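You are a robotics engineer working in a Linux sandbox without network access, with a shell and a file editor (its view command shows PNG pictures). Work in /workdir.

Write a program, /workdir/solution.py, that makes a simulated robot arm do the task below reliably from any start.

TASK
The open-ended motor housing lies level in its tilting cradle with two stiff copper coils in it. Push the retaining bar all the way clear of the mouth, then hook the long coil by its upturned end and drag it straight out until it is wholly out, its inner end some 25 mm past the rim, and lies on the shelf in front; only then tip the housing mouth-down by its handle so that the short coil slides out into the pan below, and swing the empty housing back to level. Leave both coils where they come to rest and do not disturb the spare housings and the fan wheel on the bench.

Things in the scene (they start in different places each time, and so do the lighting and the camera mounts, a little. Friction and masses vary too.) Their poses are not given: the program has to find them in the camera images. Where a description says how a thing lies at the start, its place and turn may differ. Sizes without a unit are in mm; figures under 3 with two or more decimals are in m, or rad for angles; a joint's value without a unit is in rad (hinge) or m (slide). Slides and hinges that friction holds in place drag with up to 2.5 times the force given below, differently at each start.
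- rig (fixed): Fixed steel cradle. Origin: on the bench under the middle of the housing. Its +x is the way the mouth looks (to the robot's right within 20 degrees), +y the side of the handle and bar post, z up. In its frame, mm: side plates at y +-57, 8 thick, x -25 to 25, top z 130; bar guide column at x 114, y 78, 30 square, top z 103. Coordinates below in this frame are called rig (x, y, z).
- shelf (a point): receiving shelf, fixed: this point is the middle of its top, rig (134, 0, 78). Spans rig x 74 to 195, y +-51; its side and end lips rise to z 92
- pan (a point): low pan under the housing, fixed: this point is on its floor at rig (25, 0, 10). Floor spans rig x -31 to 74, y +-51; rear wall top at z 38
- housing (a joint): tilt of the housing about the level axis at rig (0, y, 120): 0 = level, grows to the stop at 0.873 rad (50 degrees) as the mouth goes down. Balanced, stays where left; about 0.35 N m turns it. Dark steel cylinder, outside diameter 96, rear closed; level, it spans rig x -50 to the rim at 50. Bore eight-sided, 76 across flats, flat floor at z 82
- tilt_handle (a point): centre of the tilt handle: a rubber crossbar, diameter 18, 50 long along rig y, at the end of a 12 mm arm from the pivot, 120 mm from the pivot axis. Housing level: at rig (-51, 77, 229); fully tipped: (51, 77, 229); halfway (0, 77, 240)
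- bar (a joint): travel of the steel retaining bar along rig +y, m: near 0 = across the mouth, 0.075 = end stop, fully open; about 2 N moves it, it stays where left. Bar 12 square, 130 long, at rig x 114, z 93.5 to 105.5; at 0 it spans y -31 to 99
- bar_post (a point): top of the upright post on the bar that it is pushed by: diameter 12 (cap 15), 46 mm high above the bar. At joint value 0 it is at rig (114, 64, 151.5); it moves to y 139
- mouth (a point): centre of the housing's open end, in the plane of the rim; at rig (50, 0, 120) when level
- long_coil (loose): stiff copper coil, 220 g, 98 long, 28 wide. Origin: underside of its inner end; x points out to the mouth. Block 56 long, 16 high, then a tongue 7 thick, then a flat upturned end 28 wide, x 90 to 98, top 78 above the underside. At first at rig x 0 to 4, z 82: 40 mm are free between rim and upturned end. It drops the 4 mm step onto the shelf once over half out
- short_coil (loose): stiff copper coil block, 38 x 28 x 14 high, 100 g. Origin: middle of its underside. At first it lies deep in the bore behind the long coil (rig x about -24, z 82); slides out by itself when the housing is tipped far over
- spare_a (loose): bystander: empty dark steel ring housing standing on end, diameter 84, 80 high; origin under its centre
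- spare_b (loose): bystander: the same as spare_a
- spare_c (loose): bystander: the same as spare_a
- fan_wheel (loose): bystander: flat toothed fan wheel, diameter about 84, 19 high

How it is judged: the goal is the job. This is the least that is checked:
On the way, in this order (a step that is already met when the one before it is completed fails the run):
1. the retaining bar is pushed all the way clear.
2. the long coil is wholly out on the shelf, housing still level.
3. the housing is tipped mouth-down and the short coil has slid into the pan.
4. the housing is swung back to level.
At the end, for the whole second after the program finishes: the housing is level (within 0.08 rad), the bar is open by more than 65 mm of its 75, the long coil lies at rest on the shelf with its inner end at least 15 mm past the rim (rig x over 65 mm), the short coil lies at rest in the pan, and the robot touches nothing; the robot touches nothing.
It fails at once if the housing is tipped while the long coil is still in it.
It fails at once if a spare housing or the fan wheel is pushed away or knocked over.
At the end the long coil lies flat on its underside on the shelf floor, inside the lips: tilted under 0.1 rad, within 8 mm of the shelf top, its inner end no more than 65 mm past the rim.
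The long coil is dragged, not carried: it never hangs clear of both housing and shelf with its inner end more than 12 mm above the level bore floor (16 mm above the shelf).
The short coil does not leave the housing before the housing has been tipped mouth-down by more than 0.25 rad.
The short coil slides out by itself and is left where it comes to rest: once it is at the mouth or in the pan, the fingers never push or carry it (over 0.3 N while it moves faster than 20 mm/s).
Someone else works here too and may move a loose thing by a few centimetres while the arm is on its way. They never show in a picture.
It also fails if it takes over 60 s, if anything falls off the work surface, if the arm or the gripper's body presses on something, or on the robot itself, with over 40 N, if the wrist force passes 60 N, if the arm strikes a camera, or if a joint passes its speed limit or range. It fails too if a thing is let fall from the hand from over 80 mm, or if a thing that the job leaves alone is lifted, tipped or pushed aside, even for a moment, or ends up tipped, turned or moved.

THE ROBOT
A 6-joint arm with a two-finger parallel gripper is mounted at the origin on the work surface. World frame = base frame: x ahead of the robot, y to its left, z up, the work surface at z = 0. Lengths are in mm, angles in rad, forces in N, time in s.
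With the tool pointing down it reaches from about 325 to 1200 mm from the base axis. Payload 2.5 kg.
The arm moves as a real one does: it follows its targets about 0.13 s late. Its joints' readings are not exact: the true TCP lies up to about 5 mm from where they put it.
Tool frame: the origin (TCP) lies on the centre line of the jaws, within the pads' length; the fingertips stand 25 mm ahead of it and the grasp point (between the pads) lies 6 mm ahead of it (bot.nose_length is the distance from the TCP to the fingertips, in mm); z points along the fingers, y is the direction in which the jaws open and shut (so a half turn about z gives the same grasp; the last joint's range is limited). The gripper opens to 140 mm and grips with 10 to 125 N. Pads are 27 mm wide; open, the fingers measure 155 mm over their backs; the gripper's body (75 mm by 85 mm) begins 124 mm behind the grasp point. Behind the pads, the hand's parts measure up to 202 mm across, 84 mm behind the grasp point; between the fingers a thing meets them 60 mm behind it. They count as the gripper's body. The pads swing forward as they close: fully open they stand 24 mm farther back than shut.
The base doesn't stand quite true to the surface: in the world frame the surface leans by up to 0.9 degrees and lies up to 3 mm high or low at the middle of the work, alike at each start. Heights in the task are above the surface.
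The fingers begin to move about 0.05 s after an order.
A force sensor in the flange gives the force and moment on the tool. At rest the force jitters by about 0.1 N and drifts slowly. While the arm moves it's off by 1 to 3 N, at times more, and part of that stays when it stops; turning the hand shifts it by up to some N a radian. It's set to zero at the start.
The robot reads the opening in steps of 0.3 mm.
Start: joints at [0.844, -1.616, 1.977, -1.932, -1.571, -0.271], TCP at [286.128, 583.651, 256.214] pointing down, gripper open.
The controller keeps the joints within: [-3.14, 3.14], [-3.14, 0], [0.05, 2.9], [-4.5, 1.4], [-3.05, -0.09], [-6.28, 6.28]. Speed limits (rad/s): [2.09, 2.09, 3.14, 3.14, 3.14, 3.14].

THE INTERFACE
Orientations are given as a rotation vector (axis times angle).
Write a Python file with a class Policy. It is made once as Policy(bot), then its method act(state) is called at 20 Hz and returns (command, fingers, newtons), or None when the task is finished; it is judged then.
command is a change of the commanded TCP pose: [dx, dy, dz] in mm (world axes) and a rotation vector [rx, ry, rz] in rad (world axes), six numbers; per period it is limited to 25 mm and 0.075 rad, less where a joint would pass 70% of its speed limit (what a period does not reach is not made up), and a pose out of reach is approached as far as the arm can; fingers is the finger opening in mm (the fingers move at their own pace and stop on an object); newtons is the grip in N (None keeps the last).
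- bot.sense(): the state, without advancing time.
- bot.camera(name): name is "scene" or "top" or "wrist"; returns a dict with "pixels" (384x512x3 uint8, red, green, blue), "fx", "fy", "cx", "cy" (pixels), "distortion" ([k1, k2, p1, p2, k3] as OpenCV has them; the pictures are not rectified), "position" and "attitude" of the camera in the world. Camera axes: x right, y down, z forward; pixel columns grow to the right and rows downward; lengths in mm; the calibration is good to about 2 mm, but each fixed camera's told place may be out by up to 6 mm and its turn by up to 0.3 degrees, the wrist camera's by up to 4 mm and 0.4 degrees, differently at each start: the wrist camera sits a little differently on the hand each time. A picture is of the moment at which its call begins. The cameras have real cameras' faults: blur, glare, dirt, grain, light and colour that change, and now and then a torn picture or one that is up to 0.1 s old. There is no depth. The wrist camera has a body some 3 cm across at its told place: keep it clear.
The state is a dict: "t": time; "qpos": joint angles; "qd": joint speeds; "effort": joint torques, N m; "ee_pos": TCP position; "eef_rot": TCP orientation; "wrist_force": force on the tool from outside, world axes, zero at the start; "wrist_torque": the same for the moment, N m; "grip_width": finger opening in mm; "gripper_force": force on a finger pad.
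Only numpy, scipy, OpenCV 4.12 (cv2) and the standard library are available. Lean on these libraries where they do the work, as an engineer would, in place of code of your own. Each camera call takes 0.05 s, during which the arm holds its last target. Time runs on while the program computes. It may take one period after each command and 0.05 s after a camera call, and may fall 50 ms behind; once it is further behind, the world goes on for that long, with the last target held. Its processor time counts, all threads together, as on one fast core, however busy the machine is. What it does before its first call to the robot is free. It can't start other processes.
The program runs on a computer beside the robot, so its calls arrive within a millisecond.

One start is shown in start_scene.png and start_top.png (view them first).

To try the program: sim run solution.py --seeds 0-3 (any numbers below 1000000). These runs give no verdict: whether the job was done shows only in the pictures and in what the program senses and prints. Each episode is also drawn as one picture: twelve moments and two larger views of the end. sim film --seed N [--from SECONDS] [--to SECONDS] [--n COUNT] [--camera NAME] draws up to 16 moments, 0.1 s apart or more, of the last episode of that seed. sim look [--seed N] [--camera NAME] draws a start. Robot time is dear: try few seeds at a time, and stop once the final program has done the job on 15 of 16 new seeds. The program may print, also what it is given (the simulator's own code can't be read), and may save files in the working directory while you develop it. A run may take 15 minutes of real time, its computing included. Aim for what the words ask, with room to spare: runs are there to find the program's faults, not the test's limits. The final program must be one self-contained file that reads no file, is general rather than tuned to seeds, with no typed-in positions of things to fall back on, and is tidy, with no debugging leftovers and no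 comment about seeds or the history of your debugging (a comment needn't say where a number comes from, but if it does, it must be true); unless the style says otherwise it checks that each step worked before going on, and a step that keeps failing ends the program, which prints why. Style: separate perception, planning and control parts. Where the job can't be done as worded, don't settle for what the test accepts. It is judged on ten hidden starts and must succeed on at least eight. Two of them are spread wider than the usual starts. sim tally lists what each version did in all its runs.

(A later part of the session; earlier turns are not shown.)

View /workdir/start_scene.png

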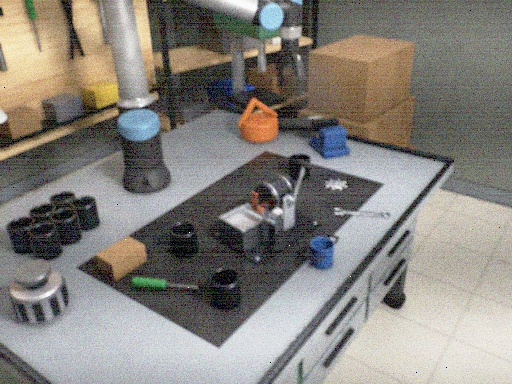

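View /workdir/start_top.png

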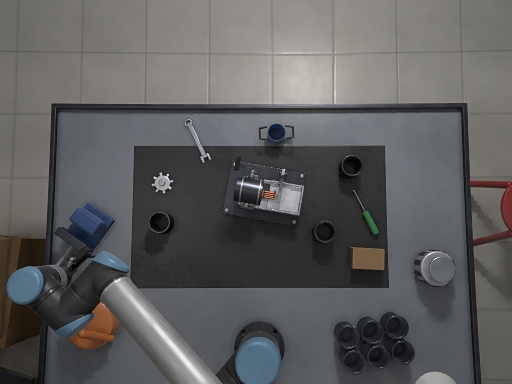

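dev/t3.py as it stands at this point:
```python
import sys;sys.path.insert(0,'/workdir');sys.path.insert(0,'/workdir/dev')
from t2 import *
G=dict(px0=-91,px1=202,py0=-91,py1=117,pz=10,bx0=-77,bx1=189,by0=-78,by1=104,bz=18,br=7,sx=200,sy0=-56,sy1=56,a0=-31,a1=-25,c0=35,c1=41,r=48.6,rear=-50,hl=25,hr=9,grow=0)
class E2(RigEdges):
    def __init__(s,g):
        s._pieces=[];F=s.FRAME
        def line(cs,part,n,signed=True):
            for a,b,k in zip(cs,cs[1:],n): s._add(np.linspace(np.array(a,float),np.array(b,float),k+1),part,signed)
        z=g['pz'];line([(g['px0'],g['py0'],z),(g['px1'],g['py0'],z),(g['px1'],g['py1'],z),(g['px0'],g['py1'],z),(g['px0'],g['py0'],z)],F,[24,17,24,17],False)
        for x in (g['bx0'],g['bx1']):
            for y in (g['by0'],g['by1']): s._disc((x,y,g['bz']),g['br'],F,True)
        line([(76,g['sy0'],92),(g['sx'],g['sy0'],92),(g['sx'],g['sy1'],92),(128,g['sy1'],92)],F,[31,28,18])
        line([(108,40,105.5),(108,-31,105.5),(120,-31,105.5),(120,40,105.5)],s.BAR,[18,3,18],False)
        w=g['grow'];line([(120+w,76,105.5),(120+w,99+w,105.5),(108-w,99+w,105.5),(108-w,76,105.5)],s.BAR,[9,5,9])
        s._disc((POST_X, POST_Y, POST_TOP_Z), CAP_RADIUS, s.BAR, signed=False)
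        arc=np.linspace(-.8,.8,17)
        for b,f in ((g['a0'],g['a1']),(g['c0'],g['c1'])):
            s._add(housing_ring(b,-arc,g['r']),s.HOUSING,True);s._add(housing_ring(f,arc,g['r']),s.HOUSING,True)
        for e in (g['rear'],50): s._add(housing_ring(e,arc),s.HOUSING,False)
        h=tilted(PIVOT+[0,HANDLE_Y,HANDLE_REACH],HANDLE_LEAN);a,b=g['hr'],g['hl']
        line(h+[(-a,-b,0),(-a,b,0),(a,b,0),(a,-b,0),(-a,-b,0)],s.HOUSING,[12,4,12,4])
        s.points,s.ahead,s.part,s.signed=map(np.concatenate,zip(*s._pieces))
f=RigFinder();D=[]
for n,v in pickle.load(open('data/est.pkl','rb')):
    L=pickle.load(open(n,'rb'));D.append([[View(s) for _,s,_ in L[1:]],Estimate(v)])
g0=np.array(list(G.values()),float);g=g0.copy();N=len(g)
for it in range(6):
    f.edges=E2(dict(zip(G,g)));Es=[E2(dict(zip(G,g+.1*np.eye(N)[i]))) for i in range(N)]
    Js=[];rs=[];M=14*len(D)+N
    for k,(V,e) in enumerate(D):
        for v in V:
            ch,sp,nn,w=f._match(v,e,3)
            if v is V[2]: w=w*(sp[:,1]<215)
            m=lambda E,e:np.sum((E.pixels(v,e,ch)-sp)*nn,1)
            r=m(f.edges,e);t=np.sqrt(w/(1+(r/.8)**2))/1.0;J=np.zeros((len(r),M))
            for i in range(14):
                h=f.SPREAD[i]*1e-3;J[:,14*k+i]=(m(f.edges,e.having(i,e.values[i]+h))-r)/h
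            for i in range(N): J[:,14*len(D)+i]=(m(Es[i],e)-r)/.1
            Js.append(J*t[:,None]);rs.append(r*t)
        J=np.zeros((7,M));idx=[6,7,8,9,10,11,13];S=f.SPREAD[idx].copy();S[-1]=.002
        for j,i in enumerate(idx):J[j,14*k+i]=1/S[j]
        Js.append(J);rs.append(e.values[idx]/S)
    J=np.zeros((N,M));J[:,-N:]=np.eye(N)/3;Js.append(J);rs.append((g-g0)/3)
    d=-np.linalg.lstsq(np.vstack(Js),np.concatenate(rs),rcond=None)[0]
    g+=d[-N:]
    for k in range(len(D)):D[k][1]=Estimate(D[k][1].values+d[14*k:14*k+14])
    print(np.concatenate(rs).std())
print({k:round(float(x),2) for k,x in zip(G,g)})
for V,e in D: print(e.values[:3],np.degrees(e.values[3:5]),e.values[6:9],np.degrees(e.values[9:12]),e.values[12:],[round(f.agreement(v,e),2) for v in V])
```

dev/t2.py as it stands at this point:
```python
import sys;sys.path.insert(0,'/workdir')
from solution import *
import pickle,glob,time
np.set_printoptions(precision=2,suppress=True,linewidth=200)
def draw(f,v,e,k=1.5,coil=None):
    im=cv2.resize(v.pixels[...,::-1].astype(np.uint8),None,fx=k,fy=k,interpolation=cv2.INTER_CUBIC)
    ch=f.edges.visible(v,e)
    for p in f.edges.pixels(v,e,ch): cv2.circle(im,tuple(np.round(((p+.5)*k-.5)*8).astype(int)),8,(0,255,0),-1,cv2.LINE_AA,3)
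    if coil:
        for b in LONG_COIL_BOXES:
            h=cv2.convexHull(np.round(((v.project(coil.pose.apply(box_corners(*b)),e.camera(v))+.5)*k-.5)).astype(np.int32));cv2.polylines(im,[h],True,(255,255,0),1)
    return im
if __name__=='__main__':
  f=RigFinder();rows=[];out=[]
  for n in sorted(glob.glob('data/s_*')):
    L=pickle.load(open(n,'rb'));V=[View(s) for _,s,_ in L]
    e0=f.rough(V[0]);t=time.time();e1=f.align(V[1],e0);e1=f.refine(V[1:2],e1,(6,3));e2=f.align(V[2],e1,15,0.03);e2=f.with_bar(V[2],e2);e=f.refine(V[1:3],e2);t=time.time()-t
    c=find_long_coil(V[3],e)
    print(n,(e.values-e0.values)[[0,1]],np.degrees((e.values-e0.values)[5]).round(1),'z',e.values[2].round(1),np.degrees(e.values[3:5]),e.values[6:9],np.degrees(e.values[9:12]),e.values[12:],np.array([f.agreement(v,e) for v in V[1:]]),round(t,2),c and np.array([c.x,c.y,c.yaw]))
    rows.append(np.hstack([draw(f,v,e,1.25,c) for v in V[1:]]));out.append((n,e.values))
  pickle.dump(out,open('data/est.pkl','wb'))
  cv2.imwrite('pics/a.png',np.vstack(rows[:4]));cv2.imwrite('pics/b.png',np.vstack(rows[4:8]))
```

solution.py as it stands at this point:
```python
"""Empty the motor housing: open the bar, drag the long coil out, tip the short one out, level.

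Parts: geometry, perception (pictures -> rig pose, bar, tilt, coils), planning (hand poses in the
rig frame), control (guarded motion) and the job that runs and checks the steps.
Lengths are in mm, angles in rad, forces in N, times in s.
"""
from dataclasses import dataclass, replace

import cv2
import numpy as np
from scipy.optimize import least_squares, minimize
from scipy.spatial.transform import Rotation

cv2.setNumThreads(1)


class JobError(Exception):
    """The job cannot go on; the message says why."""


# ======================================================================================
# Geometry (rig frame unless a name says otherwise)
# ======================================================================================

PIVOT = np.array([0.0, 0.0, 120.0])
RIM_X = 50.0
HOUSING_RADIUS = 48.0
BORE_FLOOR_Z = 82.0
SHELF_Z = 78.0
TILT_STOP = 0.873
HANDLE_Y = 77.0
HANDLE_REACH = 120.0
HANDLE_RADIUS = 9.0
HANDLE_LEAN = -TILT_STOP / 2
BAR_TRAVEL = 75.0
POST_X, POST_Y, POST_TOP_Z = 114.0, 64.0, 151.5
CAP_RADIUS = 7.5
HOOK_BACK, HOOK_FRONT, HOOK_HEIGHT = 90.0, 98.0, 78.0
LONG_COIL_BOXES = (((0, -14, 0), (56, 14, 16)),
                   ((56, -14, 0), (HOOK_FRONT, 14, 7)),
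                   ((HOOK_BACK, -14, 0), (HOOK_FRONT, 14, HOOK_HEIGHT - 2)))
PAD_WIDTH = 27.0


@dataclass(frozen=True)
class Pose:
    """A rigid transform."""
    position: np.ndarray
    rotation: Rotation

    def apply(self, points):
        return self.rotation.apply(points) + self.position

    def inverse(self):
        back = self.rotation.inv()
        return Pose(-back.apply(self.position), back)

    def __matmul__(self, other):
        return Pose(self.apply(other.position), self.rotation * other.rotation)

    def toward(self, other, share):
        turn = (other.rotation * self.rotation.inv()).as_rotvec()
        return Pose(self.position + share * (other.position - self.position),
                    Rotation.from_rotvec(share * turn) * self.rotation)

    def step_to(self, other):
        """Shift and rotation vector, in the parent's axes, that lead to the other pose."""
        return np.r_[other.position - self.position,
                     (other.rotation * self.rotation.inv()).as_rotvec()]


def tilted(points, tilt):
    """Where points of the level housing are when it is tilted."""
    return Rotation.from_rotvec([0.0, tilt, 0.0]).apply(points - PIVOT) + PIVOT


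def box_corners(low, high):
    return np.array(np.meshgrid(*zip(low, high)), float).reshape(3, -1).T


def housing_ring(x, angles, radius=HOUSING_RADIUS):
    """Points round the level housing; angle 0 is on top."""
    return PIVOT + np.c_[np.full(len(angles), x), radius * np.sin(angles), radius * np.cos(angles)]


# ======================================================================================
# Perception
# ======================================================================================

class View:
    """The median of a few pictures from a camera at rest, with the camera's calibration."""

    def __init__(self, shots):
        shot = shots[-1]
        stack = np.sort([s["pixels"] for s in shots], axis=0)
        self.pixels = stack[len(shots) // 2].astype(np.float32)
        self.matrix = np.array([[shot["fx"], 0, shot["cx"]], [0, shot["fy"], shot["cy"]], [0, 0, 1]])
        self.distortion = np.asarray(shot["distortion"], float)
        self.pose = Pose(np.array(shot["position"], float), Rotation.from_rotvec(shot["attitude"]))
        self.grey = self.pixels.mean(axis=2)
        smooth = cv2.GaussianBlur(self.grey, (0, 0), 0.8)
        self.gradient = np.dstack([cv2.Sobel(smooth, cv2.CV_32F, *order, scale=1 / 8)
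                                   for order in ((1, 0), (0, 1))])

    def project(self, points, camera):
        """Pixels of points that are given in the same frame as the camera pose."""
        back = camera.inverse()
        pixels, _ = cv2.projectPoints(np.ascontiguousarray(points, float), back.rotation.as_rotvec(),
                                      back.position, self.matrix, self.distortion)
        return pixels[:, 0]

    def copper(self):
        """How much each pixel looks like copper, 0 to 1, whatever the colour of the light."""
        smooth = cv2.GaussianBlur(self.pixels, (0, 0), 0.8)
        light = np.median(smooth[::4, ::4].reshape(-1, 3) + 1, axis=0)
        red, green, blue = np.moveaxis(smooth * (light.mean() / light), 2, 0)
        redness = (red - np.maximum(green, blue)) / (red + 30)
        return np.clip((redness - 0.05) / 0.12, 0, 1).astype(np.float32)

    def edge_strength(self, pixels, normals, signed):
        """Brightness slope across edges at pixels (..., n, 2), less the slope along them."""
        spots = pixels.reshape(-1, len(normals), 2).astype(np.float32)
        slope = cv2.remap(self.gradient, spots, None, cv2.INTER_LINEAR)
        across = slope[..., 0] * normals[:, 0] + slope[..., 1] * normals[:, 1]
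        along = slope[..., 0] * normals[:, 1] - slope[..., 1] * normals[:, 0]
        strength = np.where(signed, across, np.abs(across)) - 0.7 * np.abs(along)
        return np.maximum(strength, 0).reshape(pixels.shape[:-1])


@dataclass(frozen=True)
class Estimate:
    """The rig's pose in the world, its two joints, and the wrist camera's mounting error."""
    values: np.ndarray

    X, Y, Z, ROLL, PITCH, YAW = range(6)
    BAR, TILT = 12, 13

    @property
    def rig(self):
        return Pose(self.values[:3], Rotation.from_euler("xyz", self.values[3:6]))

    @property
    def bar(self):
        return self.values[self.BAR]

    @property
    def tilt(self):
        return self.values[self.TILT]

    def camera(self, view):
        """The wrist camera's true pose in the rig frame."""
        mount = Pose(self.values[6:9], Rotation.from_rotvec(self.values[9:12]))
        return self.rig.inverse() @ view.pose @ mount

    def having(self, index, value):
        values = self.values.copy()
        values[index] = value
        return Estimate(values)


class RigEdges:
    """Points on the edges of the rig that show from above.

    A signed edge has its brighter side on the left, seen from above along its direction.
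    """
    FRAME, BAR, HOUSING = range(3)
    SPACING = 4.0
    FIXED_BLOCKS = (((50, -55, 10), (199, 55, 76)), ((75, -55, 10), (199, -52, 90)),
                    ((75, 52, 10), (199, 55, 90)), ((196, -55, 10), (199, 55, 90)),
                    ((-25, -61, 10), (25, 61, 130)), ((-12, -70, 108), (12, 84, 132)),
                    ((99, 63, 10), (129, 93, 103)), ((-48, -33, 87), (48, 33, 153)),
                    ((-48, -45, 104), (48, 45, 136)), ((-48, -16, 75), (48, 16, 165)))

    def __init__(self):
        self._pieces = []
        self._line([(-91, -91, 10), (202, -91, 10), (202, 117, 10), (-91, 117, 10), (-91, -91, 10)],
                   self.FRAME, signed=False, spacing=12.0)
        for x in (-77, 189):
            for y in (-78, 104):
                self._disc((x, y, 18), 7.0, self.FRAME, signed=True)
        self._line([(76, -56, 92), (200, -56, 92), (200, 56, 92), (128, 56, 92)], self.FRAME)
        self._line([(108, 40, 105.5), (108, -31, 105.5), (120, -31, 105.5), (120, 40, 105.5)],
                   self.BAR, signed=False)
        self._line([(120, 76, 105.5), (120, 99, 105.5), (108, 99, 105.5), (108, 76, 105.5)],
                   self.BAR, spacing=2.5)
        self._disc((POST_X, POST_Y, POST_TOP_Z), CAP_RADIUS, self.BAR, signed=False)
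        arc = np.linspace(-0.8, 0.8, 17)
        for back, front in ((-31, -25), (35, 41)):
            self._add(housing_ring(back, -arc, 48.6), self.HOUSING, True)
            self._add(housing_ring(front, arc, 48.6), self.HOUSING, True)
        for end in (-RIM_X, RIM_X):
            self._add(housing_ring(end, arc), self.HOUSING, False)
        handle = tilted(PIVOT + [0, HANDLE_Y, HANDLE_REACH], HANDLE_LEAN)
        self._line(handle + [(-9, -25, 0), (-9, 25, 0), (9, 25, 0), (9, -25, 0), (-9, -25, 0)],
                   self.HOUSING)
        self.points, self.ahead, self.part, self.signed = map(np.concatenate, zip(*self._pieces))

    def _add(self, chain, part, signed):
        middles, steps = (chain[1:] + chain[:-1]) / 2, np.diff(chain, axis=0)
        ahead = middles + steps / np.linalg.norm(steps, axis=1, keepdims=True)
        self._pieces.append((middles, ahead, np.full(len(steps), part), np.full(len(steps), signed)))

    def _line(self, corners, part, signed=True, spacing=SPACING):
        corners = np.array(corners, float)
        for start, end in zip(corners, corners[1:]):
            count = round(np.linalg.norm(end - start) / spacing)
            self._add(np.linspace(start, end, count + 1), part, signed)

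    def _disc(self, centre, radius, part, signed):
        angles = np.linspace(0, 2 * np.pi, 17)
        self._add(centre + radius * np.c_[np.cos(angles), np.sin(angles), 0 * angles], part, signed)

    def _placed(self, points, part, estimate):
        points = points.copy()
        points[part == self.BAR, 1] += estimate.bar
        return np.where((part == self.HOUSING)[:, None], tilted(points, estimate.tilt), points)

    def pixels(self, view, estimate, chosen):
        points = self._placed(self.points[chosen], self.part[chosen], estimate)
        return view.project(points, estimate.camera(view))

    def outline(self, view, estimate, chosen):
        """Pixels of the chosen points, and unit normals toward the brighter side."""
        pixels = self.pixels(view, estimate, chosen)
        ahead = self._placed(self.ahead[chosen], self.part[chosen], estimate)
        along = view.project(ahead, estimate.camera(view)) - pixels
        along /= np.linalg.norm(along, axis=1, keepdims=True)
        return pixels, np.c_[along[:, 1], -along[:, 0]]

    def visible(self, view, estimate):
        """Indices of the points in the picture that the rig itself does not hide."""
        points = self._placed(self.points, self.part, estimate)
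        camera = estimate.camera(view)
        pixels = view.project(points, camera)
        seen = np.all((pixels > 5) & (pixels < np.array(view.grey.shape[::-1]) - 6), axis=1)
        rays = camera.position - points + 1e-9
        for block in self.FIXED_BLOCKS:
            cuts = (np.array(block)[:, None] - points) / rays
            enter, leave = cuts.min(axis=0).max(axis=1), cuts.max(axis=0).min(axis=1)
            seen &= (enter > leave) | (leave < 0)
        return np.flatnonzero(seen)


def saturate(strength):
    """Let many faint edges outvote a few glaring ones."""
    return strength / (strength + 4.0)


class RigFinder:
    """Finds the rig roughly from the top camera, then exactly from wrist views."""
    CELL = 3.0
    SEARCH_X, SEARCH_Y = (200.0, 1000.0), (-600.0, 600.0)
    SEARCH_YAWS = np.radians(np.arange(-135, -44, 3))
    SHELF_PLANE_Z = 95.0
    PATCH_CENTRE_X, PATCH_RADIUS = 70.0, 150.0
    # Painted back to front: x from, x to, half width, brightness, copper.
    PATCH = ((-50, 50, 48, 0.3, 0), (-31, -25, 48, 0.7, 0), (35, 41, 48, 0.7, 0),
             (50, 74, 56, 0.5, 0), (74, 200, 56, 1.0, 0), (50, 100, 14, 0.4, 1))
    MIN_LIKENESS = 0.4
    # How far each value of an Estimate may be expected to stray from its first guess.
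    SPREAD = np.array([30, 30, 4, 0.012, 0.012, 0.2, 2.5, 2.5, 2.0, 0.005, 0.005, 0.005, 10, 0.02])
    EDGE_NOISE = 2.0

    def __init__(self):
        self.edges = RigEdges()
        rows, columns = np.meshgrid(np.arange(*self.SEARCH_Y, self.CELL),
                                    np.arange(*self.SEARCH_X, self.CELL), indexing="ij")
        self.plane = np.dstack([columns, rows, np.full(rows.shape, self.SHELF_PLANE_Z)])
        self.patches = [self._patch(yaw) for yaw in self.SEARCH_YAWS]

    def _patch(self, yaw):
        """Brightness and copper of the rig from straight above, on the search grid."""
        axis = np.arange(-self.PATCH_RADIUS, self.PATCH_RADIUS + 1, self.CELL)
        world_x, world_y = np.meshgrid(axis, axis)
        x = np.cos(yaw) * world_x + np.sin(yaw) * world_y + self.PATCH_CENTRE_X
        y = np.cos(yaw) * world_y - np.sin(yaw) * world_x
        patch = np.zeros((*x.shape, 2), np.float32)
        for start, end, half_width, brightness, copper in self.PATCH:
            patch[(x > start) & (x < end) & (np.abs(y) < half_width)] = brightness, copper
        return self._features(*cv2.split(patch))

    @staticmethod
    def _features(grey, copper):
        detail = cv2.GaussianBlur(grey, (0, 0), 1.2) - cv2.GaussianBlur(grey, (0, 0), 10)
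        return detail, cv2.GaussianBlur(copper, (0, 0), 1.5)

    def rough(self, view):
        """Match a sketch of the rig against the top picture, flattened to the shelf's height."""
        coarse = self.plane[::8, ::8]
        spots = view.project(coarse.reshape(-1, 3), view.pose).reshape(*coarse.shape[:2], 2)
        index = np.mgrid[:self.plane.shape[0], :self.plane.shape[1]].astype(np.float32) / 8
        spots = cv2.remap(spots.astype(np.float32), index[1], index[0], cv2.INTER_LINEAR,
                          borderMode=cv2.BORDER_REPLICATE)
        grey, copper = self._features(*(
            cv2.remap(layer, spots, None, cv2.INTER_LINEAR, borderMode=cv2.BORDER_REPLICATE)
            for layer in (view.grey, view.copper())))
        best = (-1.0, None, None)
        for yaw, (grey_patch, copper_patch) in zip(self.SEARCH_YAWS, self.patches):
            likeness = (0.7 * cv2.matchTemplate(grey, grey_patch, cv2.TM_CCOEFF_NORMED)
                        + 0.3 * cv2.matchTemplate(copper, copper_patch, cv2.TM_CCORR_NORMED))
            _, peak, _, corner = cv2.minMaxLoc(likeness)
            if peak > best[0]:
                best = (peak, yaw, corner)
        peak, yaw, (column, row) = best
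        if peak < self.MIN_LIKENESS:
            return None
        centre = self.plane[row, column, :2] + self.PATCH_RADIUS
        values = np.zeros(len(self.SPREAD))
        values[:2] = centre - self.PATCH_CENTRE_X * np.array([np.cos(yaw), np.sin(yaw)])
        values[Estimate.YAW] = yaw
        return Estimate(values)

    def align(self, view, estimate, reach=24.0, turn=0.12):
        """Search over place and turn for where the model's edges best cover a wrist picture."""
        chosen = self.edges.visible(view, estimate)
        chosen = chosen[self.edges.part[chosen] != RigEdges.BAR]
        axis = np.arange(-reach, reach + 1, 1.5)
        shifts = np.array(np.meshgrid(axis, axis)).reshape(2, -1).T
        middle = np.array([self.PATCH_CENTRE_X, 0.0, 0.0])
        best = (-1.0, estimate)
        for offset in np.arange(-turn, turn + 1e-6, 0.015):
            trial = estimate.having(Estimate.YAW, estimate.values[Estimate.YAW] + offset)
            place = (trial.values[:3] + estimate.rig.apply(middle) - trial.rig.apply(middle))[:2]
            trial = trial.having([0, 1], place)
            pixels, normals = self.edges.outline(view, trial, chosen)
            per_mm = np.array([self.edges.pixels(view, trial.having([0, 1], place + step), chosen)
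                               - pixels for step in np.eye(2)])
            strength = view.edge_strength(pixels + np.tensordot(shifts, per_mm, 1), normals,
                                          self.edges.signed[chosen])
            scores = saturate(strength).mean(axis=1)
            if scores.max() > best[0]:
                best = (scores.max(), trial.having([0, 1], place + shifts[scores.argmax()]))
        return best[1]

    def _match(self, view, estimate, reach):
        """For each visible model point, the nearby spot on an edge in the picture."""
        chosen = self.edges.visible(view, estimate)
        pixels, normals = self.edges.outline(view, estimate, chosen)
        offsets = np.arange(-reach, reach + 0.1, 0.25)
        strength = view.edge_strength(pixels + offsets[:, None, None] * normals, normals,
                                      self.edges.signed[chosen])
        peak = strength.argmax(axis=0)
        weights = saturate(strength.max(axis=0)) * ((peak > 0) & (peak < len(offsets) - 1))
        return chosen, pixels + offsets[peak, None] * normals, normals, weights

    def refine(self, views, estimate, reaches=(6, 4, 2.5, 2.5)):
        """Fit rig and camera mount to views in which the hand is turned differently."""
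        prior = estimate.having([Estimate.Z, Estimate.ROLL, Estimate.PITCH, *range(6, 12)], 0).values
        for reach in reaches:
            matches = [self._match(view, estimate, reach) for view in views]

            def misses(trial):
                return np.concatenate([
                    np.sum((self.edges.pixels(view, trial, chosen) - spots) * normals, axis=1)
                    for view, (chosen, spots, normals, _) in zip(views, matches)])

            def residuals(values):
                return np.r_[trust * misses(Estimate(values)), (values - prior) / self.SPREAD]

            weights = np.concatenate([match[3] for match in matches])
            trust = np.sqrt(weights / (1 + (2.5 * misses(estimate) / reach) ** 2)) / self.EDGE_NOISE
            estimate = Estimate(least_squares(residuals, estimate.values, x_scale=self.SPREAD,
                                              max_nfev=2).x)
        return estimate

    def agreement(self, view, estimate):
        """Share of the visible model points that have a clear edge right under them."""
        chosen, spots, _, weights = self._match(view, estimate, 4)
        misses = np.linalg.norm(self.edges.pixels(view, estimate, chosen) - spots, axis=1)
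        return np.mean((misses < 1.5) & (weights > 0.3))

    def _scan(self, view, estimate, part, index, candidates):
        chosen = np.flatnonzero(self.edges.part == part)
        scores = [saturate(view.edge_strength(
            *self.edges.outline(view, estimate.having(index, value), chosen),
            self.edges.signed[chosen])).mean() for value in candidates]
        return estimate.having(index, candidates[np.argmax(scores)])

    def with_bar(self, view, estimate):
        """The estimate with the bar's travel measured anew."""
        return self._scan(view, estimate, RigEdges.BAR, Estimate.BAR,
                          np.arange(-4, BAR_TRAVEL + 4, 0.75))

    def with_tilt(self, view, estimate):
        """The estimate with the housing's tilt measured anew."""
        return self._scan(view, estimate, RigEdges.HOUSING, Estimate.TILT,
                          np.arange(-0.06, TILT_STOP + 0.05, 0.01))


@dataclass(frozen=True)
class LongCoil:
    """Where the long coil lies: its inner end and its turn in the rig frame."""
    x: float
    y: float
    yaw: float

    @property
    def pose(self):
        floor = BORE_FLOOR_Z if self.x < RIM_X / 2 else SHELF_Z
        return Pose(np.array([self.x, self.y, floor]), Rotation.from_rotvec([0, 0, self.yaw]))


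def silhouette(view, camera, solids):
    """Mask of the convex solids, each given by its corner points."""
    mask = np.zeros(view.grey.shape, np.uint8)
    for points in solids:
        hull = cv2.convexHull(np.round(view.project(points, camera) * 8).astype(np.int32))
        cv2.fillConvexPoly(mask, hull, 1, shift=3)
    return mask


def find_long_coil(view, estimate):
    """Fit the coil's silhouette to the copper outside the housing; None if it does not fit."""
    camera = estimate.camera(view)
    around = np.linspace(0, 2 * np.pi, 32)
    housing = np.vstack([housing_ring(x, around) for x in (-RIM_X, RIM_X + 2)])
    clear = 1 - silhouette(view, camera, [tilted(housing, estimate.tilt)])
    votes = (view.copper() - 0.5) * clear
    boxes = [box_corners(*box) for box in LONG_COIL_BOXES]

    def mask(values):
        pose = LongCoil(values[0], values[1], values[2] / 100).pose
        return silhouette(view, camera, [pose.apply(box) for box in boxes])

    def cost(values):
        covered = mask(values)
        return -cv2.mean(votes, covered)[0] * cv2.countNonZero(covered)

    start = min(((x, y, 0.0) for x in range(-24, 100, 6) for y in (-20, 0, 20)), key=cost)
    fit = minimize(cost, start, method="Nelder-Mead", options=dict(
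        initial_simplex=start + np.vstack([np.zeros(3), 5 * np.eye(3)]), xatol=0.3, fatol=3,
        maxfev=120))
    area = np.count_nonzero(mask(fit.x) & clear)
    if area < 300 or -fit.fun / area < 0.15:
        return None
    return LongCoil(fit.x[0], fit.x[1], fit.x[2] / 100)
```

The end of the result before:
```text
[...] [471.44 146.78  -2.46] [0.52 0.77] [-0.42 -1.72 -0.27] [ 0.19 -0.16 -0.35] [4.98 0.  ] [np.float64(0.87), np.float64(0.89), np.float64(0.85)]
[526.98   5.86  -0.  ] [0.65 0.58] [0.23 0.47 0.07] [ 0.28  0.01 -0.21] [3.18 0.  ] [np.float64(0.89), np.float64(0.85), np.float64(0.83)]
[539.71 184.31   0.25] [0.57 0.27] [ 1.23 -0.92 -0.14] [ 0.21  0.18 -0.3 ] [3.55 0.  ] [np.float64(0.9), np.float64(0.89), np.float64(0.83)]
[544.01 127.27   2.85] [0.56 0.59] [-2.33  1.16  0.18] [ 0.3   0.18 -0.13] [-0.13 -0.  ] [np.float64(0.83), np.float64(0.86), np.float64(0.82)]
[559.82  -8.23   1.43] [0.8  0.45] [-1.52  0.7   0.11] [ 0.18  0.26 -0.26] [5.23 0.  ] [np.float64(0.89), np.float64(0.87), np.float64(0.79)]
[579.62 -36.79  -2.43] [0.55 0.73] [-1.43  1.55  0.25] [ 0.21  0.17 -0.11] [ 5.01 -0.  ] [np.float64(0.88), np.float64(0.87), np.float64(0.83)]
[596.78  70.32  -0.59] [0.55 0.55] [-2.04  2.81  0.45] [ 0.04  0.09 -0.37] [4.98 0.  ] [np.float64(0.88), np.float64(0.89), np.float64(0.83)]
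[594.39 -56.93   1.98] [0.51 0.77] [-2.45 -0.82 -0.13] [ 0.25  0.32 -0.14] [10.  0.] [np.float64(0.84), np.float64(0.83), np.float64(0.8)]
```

```bash
cd /workdir; python3 - <<'E'
s=open('solution.py').read()
s=s.replace('''[(-91, -91, 10), (202, -91, 10), (202, 117, 10), (-91, 117, 10), (-91, -91, 10)],
                   self.FRAME''','''[(-93, -93.5, 7), (205, -93.5, 7), (205, 118.5, 7), (-93, 118.5, 7),
                    (-93, -93.5, 7)], self.FRAME''')
s=s.replace('(-77, 189)','(-79, 190.5)').replace('(-78, 104)','(-80, 104.7)').replace('(x, y, 18)','(x, y, 13.3)')
s=s.replace('[(76, -56, 92), (200, -56, 92), (200, 56, 92), (128, 56, 92)]','[(76, -56.7, 92), (201, -56.7, 92), (201, 56.5, 92), (128, 56.5, 92)]')
s=s.replace('((-31, -25), (35, 41))','((-30, -24), (36, 42))').replace('48.6','49.2').replace('(-31, -25, 48, 0.7, 0), (35, 41, 48','(-30, -24, 48, 0.7, 0), (36, 42, 48').replace('turn=0.12','turn=0.165')
open('solution.py','w').write(s)
E
cat > dev/t4.py <<'E'
import sys;sys.path.insert(0,'/workdir');sys.path.insert(0,'/workdir/dev')
from t2 import *
rows=[]
for n,v in pickle.load(open('data/est.pkl','rb')):
    L=pickle.load(open(n,'rb'));V=View(L[3][1]);c=V.project(np.array([[75,0,95.]]),Estimate(v).camera(V))[0].astype(int)
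    sl=np.s_[c[1]-45:c[1]+65,c[0]-55:c[0]+55]
    sm=cv2.GaussianBlur(V.pixels,(0,0),.8);light=np.median(sm[::4,::4].reshape(-1,3)+1,axis=0);r,g,b=np.moveaxis(sm*light.mean()/light,2,0)
    print(light,sm[c[1],c[0]-3:c[0]+3].mean(0),sm[c[1],c[0]+90])
    alt=np.clip(((r-np.maximum(g,b))/(.15*r+30)-.1)/.3,0,1)
    rows.append(np.vstack([V.pixels[sl][...,::-1],np.dstack([V.copper()[sl]*255]*3),np.dstack([alt[sl]*255]*3)]))
cv2.imwrite('pics/a.png',cv2.resize(np.hstack(rows).astype(np.uint8),None,fx=2,fy=2))
E
python3 dev/t4.py
```

View /workdir/pics/a.png

```text
[113.49 110.86 109.24] [143.43 103.26  91.15] [216.06 217.46 215.96]
[ 99.34 107.63 118.8 ] [226.23 166.19 137.32] [237.86 246.11 251.29]
[101.02 101.75 104.51] [129.74  78.78  62.  ] [250.03 251.73 251.69]
[94.12 91.09 90.3 ] [163.32 101.58  76.79] [253.59 252.76 251.89]
[110.64 105.56 103.12] [145.43  79.4   55.46] [252.75 250.99 249.87]
[70.33 67.57 65.44] [119.12  62.24  38.44] [253.58 252.04 251.42]
[89.64 84.67 82.08] [110.01  57.29  35.76] [238.19 236.81 232.67]
[156.02 153.06 153.05] [239.02 146.93 110.1 ] [255. 255. 255.]
```

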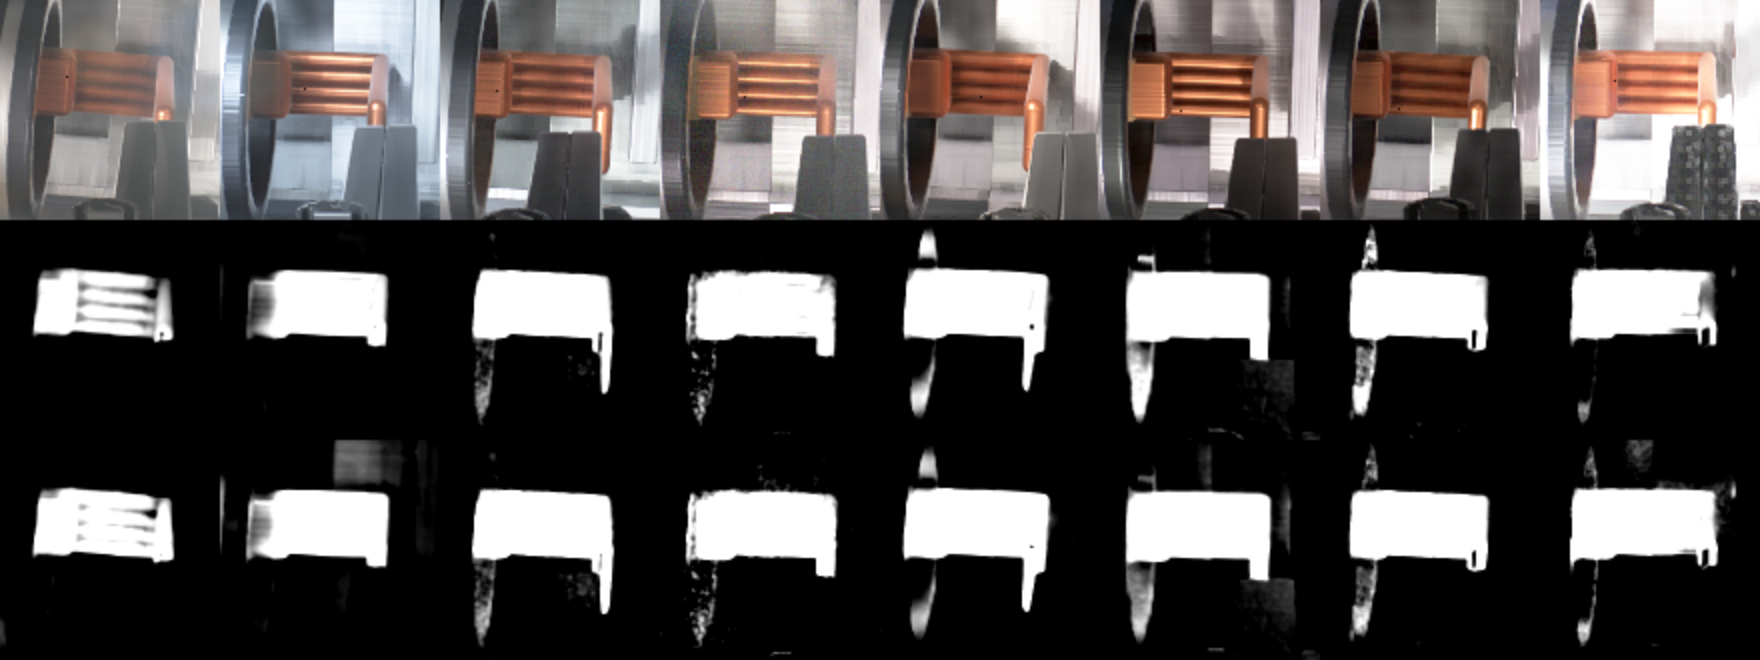

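```bash
cd /workdir; python3 - <<'E'
s=open('solution.py').read()
s=s.replace('''/ (red + 30)
        return np.clip((redness - 0.05) / 0.12, 0, 1)''','''/ (0.2 * red + 30)
        return np.clip((redness - 0.1) / 0.3, 0, 1)''')
s=s.replace('''(((0, -14, 0), (56, 14, 16)),
                   ((56, -14, 0), (HOOK_FRONT, 14, 7)),
                   ((HOOK_BACK, -14, 0), (HOOK_FRONT, 14, HOOK_HEIGHT - 2)))''','''(((0, -13, 1), (56, 13, 15)),
                   ((56, -13, 1), (HOOK_FRONT, 13, 6)),
                   ((HOOK_BACK, -13, 1), (HOOK_FRONT, 13, HOOK_HEIGHT - 2)))''')
s=s.replace("from dataclasses import dataclass, replace","from dataclasses import dataclass")
s+='''

# ======================================================================================
# Planning: poses of the fingertips in the rig frame
# ======================================================================================

WIDE_OPEN = 140.0
TRAVEL_Z = 290.0            # fingertips clear the handle
OVER_SHELF_Z = 185.0        # fingertips clear the housing, the post and the upturned end
PUSH_Z = 122.0
HOOK_Z = 112.0
HOOK_OPENING = 30.0
COIL_GOAL_X = RIM_X + 26.0
HANDLE_OPENING = 50.0
HANDLE_CAGE = 21.0          # loose round the crossbar, so that the hand never fights the pivot
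HANDLE_DEPTH = 17.0
HANDLE_STANDOFF = 45.0


def hand(x, y, z, turn=0.0, lean=0.0):
    """Fingers down, jaws along the housing's axis and the camera on the handle's side."""
    return Pose(np.array([x, y, z], float),
                Rotation.from_euler("xzy", [np.pi, np.pi / 2 + turn, lean]))


SURVEY_POSES = (hand(35, 15, 315, turn=np.pi / 2), hand(45, 35, 315))
COIL_VIEW = hand(100, -25, 200)
RIG_VIEW = hand(60, 20, 300)


def pushing_post(travel, z=PUSH_Z):
    """The closed fingers' edge against the post when the bar is at this travel."""
    return hand(POST_X, POST_Y + travel - CAP_RADIUS - PAD_WIDTH / 2, z)


def astride_hook(coil, z=HOOK_Z):
    """One finger behind the upturned end and one ahead of it, neither touching."""
    x, y, _ = coil.pose.apply([(HOOK_BACK + HOOK_FRONT) / 2, 0, 0])
    return hand(x, y, z)


def pulling_hook(coil_x, y):
    """The rear finger against the upturned end when the coil's inner end is at coil_x."""
    return hand(coil_x + HOOK_BACK + HOOK_OPENING / 2, y, HOOK_Z)


def at_handle(tilt, standoff=-HANDLE_DEPTH):
    """The hand in line with the handle's arm, fingertips this far outside the crossbar's axis."""
    lean = HANDLE_LEAN + tilt
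    return hand(*tilted(PIVOT + [0, HANDLE_Y, HANDLE_REACH + standoff], lean), lean=lean)


# ======================================================================================
# Control
# ======================================================================================

class Arm:
    """Motions of the fingertips, as generators that yield one command a period."""
    PERIOD = 0.05
    GRIP = 20.0
    SPEED, TURN_SPEED, ACCELERATION = 450.0, 1.3, 1200.0
    SETTLE = 0.3

    def __init__(self, bot):
        self.state = bot.sense()
        self.nose = Pose(np.array([0.0, 0.0, bot.nose_length]), Rotation.identity())
        self.frame = Pose(np.zeros(3), Rotation.identity())
        self.opening = WIDE_OPEN
        self._target = self._tcp()

    def _tcp(self):
        return Pose(np.array(self.state["ee_pos"], float), Rotation.from_rotvec(self.state["eef_rot"]))

    @property
    def pose(self):
        """The fingertips' measured pose in the working frame."""
        return self.frame.inverse() @ self._tcp() @ self.nose

    @property
    def goal(self):
        """The fingertips' commanded pose in the working frame."""
        return self.frame.inverse() @ self._target @ self.nose

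    def _command(self, pose):
        target = self.frame @ pose @ self.nose.inverse()
        step, self._target = self._target.step_to(target), target
        return step, self.opening, self.GRIP

    def hold(self, seconds):
        for _ in range(round(seconds / self.PERIOD)):
            yield np.zeros(6), self.opening, self.GRIP

    def set_fingers(self, opening):
        self.opening = opening
        for _ in range(round(2.0 / self.PERIOD)):
            if abs(self.state["grip_width"] - opening) < 1.5:
                return
            yield from self.hold(self.PERIOD)
        raise JobError(f"the fingers stopped at {self.state['grip_width']:.0f} mm, not {opening:.0f}")

    def follow(self, path, duration, force_limit=np.inf, steady=False, settle=SETTLE):
        """Follow path(0..1); if the force changes by force_limit, stop short and return False."""
        unloaded = np.array(self.state["wrist_force"])
        steps = max(int(np.ceil(duration / self.PERIOD)), 1)
        shares = np.arange(1, steps + 1) / steps
        if not steady:
            shares = shares ** 2 * (3 - 2 * shares)
        passed = [self.goal] * 5
        for share in np.r_[shares, np.ones(round(settle / self.PERIOD))]:
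            passed.append(path(share))
            yield self._command(passed[-1])
            if np.linalg.norm(self.state["wrist_force"] - unloaded) > force_limit:
                yield self._command(passed[-6])
                yield from self.hold(self.SETTLE)
                return False
        return True

    def move(self, pose, speed=SPEED, force_limit=np.inf, steady=False, settle=SETTLE):
        """Go straight to a pose, at no more than the given speed."""
        start = self.goal
        step = start.step_to(pose)
        length, angle = np.linalg.norm(step[:3]), np.linalg.norm(step[3:])
        duration = max(length / speed, angle / self.TURN_SPEED)
        if not steady:
            duration = max(1.5 * duration, np.sqrt(6 * length / self.ACCELERATION))
        return (yield from self.follow(lambda share: start.toward(pose, share), duration,
                                       force_limit, steady, settle))

    def go(self, *poses):
        """Go through free space by way of the poses, and make sure of the last."""
        for pose in poses[:-1]:
            yield from self.move(pose, settle=0.0)
        for _ in range(3):
            yield from self.move(poses[-1])
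            miss = self.pose.step_to(poses[-1])
            if np.linalg.norm(miss[:3]) < 1.0 and np.linalg.norm(miss[3:]) < 0.01:
                return
            yield from self.hold(self.SETTLE)
            self._target = self._tcp()
        raise JobError("the arm cannot reach a planned pose")

    def raised(self, z):
        """The pose straight above the present one, at least this high."""
        goal = self.goal
        return Pose(np.r_[goal.position[:2], max(z, goal.position[2])], goal.rotation)


# ======================================================================================
# The job
# ======================================================================================

class Policy:
    ATTEMPTS = 3

    def __init__(self, bot):
        self.finder = RigFinder()
        self.bot = bot
        self.arm = Arm(bot)
        self.estimate = None
        self.commands = self.run()

    def act(self, state):
        self.arm.state = state
        try:
            return next(self.commands, None)
        except JobError as error:
            print(f"Stopped: {error}")
            return None

    def look(self, camera="wrist"):
        return View([self.bot.camera(camera) for _ in range(3)])

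    def run(self):
        yield from self.survey()
        yield from self.open_bar()
        yield from self.drag_long_coil()
        yield from self.tip()

    def survey(self):
        arm, finder = self.arm, self.finder
        estimate = finder.rough(self.look("top"))
        yield from arm.move(arm.raised(TRAVEL_Z), settle=0.0)
        views = []
        for pose in SURVEY_POSES:
            arm.frame = estimate.rig
            yield from arm.go(pose)
            views.append(self.look())
            estimate = finder.align(views[-1], estimate)
            estimate = finder.refine(views, finder.with_bar(views[-1], estimate))
        print(estimate.values, [finder.agreement(v, estimate) for v in views])
        self.estimate, arm.frame = estimate, estimate.rig

    def open_bar(self):
        arm = self.arm
        start = self.estimate.bar - 9
        arm.opening = 0.0
        yield from arm.go(pushing_post(start, OVER_SHELF_Z))
        yield from arm.set_fingers(0.0)
        print((yield from arm.move(pushing_post(start), 80, 8)))
        print((yield from arm.move(pushing_post(BAR_TRAVEL - 5), 50, 15)))
        print((yield from arm.move(pushing_post(BAR_TRAVEL + 8), 6, 9, steady=True)), arm.pose.position - pushing_post(BAR_TRAVEL).position)
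        yield from arm.move(pushing_post(BAR_TRAVEL - 10), settle=0.0)
        yield from arm.move(arm.raised(OVER_SHELF_Z), settle=0.0)

    def drag_long_coil(self):
        arm = self.arm
        arm.opening = HOOK_OPENING
        yield from arm.go(COIL_VIEW)
        view = self.look()
        print(self.finder.with_bar(view, self.estimate).bar)
        coil = find_long_coil(view, self.estimate)
        print(coil)
        yield from arm.go(astride_hook(coil, OVER_SHELF_Z - 10))
        print((yield from arm.move(astride_hook(coil), 70, 6)))
        y = arm.goal.position[1]
        print((yield from arm.move(pulling_hook(COIL_GOAL_X, y), 45, 12)))
        self.look()
        yield from arm.move(astride_hook(LongCoil(COIL_GOAL_X, y, 0)), settle=0.1)
        yield from arm.go(arm.raised(OVER_SHELF_Z), hand(150, -25, 200))
        print(find_long_coil(self.look(), self.estimate))

    def swing(self, start, end, speed, force_limit, steady=False):
        duration = abs(end - start) / speed * (1 if steady else 1.5)
        return (yield from self.arm.follow(lambda share: at_handle(start + share * (end - start)),
                                           duration, force_limit, steady))

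    def hand_tilt(self):
        x, _, z = self.arm.pose.position - PIVOT
        return np.arctan2(x, z) - HANDLE_LEAN

    def tip(self):
        arm = self.arm
        for start, end in ((0, TILT_STOP), (TILT_STOP, 0)):
            way = np.sign(end - start)
            arm.opening = HANDLE_OPENING
            yield from arm.go(arm.raised(TRAVEL_Z - 10), at_handle(start, HANDLE_STANDOFF))
            print((yield from arm.move(at_handle(start), 80, 8)))
            yield from arm.set_fingers(HANDLE_CAGE)
            print((yield from self.swing(start, end - way * 0.04, 0.5, 25)))
            print((yield from self.swing(end - way * 0.04, end + way * 0.06, 0.06, 10, True)), self.hand_tilt())
            yield from arm.move(at_handle(end))
            yield from arm.set_fingers(HANDLE_OPENING)
            yield from arm.move(at_handle(end, HANDLE_STANDOFF), settle=0.0)
            arm.opening = WIDE_OPEN
            for pose in (RIG_VIEW, hand(100, -30, 290), hand(100, -110, 270)):
                yield from arm.go(pose)
                view = self.look()
                print(self.finder.with_tilt(view, self.estimate).tilt)
'''
open('solution.py','w').write(s)
E
cat > dev/tail.py <<'E'


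import pickle as _pk
np.set_printoptions(precision=3, suppress=True, linewidth=200)
_P = Policy
class Policy(_P):
    def __init__(s, bot):
        s.log = []; s.views = []; super().__init__(bot)
    def look(s, camera="wrist"):
        shots = [s.bot.camera(camera) for _ in range(3)]
        s.views.append((camera, shots, s.arm.state, None if s.estimate is None else s.estimate.values))
        return View(shots)
    def act(s, st):
        r = super().act(st)
        s.log.append((st['t'], st['ee_pos'], st['eef_rot'], st['wrist_force'], st['grip_width'], st['gripper_force'], s.arm._target.position))
        if r is None:
            v = np.zeros(14) if s.estimate is None else s.estimate.values
            n = f'/workdir/data/r_{v[0]:.0f}_{v[1]:.0f}.pkl'; print(n)
            _pk.dump((s.log, s.views, v), open(n, 'wb'))
        return r
E
cat solution.py dev/tail.py > dev/dbg.py; sim run dev/dbg.py --seeds 1
```

```text
seed 1: ran (48.63 s, 0.53 s of it while the program computed)
  peaks (forces smoothed over 0.04 s; joint_speed as a share of its limit): {'wrist_N': 19.54, 'joint_speed': 0.48}
  printed:
    [539.994 184.121  -0.177   0.01    0.001  -1.262   1.393  -1.779  -0.326   0.002   0.003   0.      3.185   0.004] [np.float64(0.9116945107398569), np.float64(0.8811369509043928)]
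    True
    True
    False [0.021 2.105 0.018]
    62.75
    LongCoil(x=np.float64(0.17018817241082207), y=np.float64(0.9488718570252126), yaw=np.float64(-1.562862966929146e-05))
    True
    True
    LongCoil(x=np.float64(74.15289406524289), y=np.float64(0.25573633766385007), yaw=np.float64(0.004994628514387209))
    True
    True
    False 0.8837486747228005
    0.8600000000000001
    0.8600000000000001
    0.8600000000000001
    True
    True
    False -0.003453171020753043
    1.3877787807814457e-17
    1.3877787807814457e-17
    1.3877787807814457e-17
    /workdir/data/r_540_184.pkl
seed 1 drawn, picture: /workdir/pics/film_13_1.png
1 run
```

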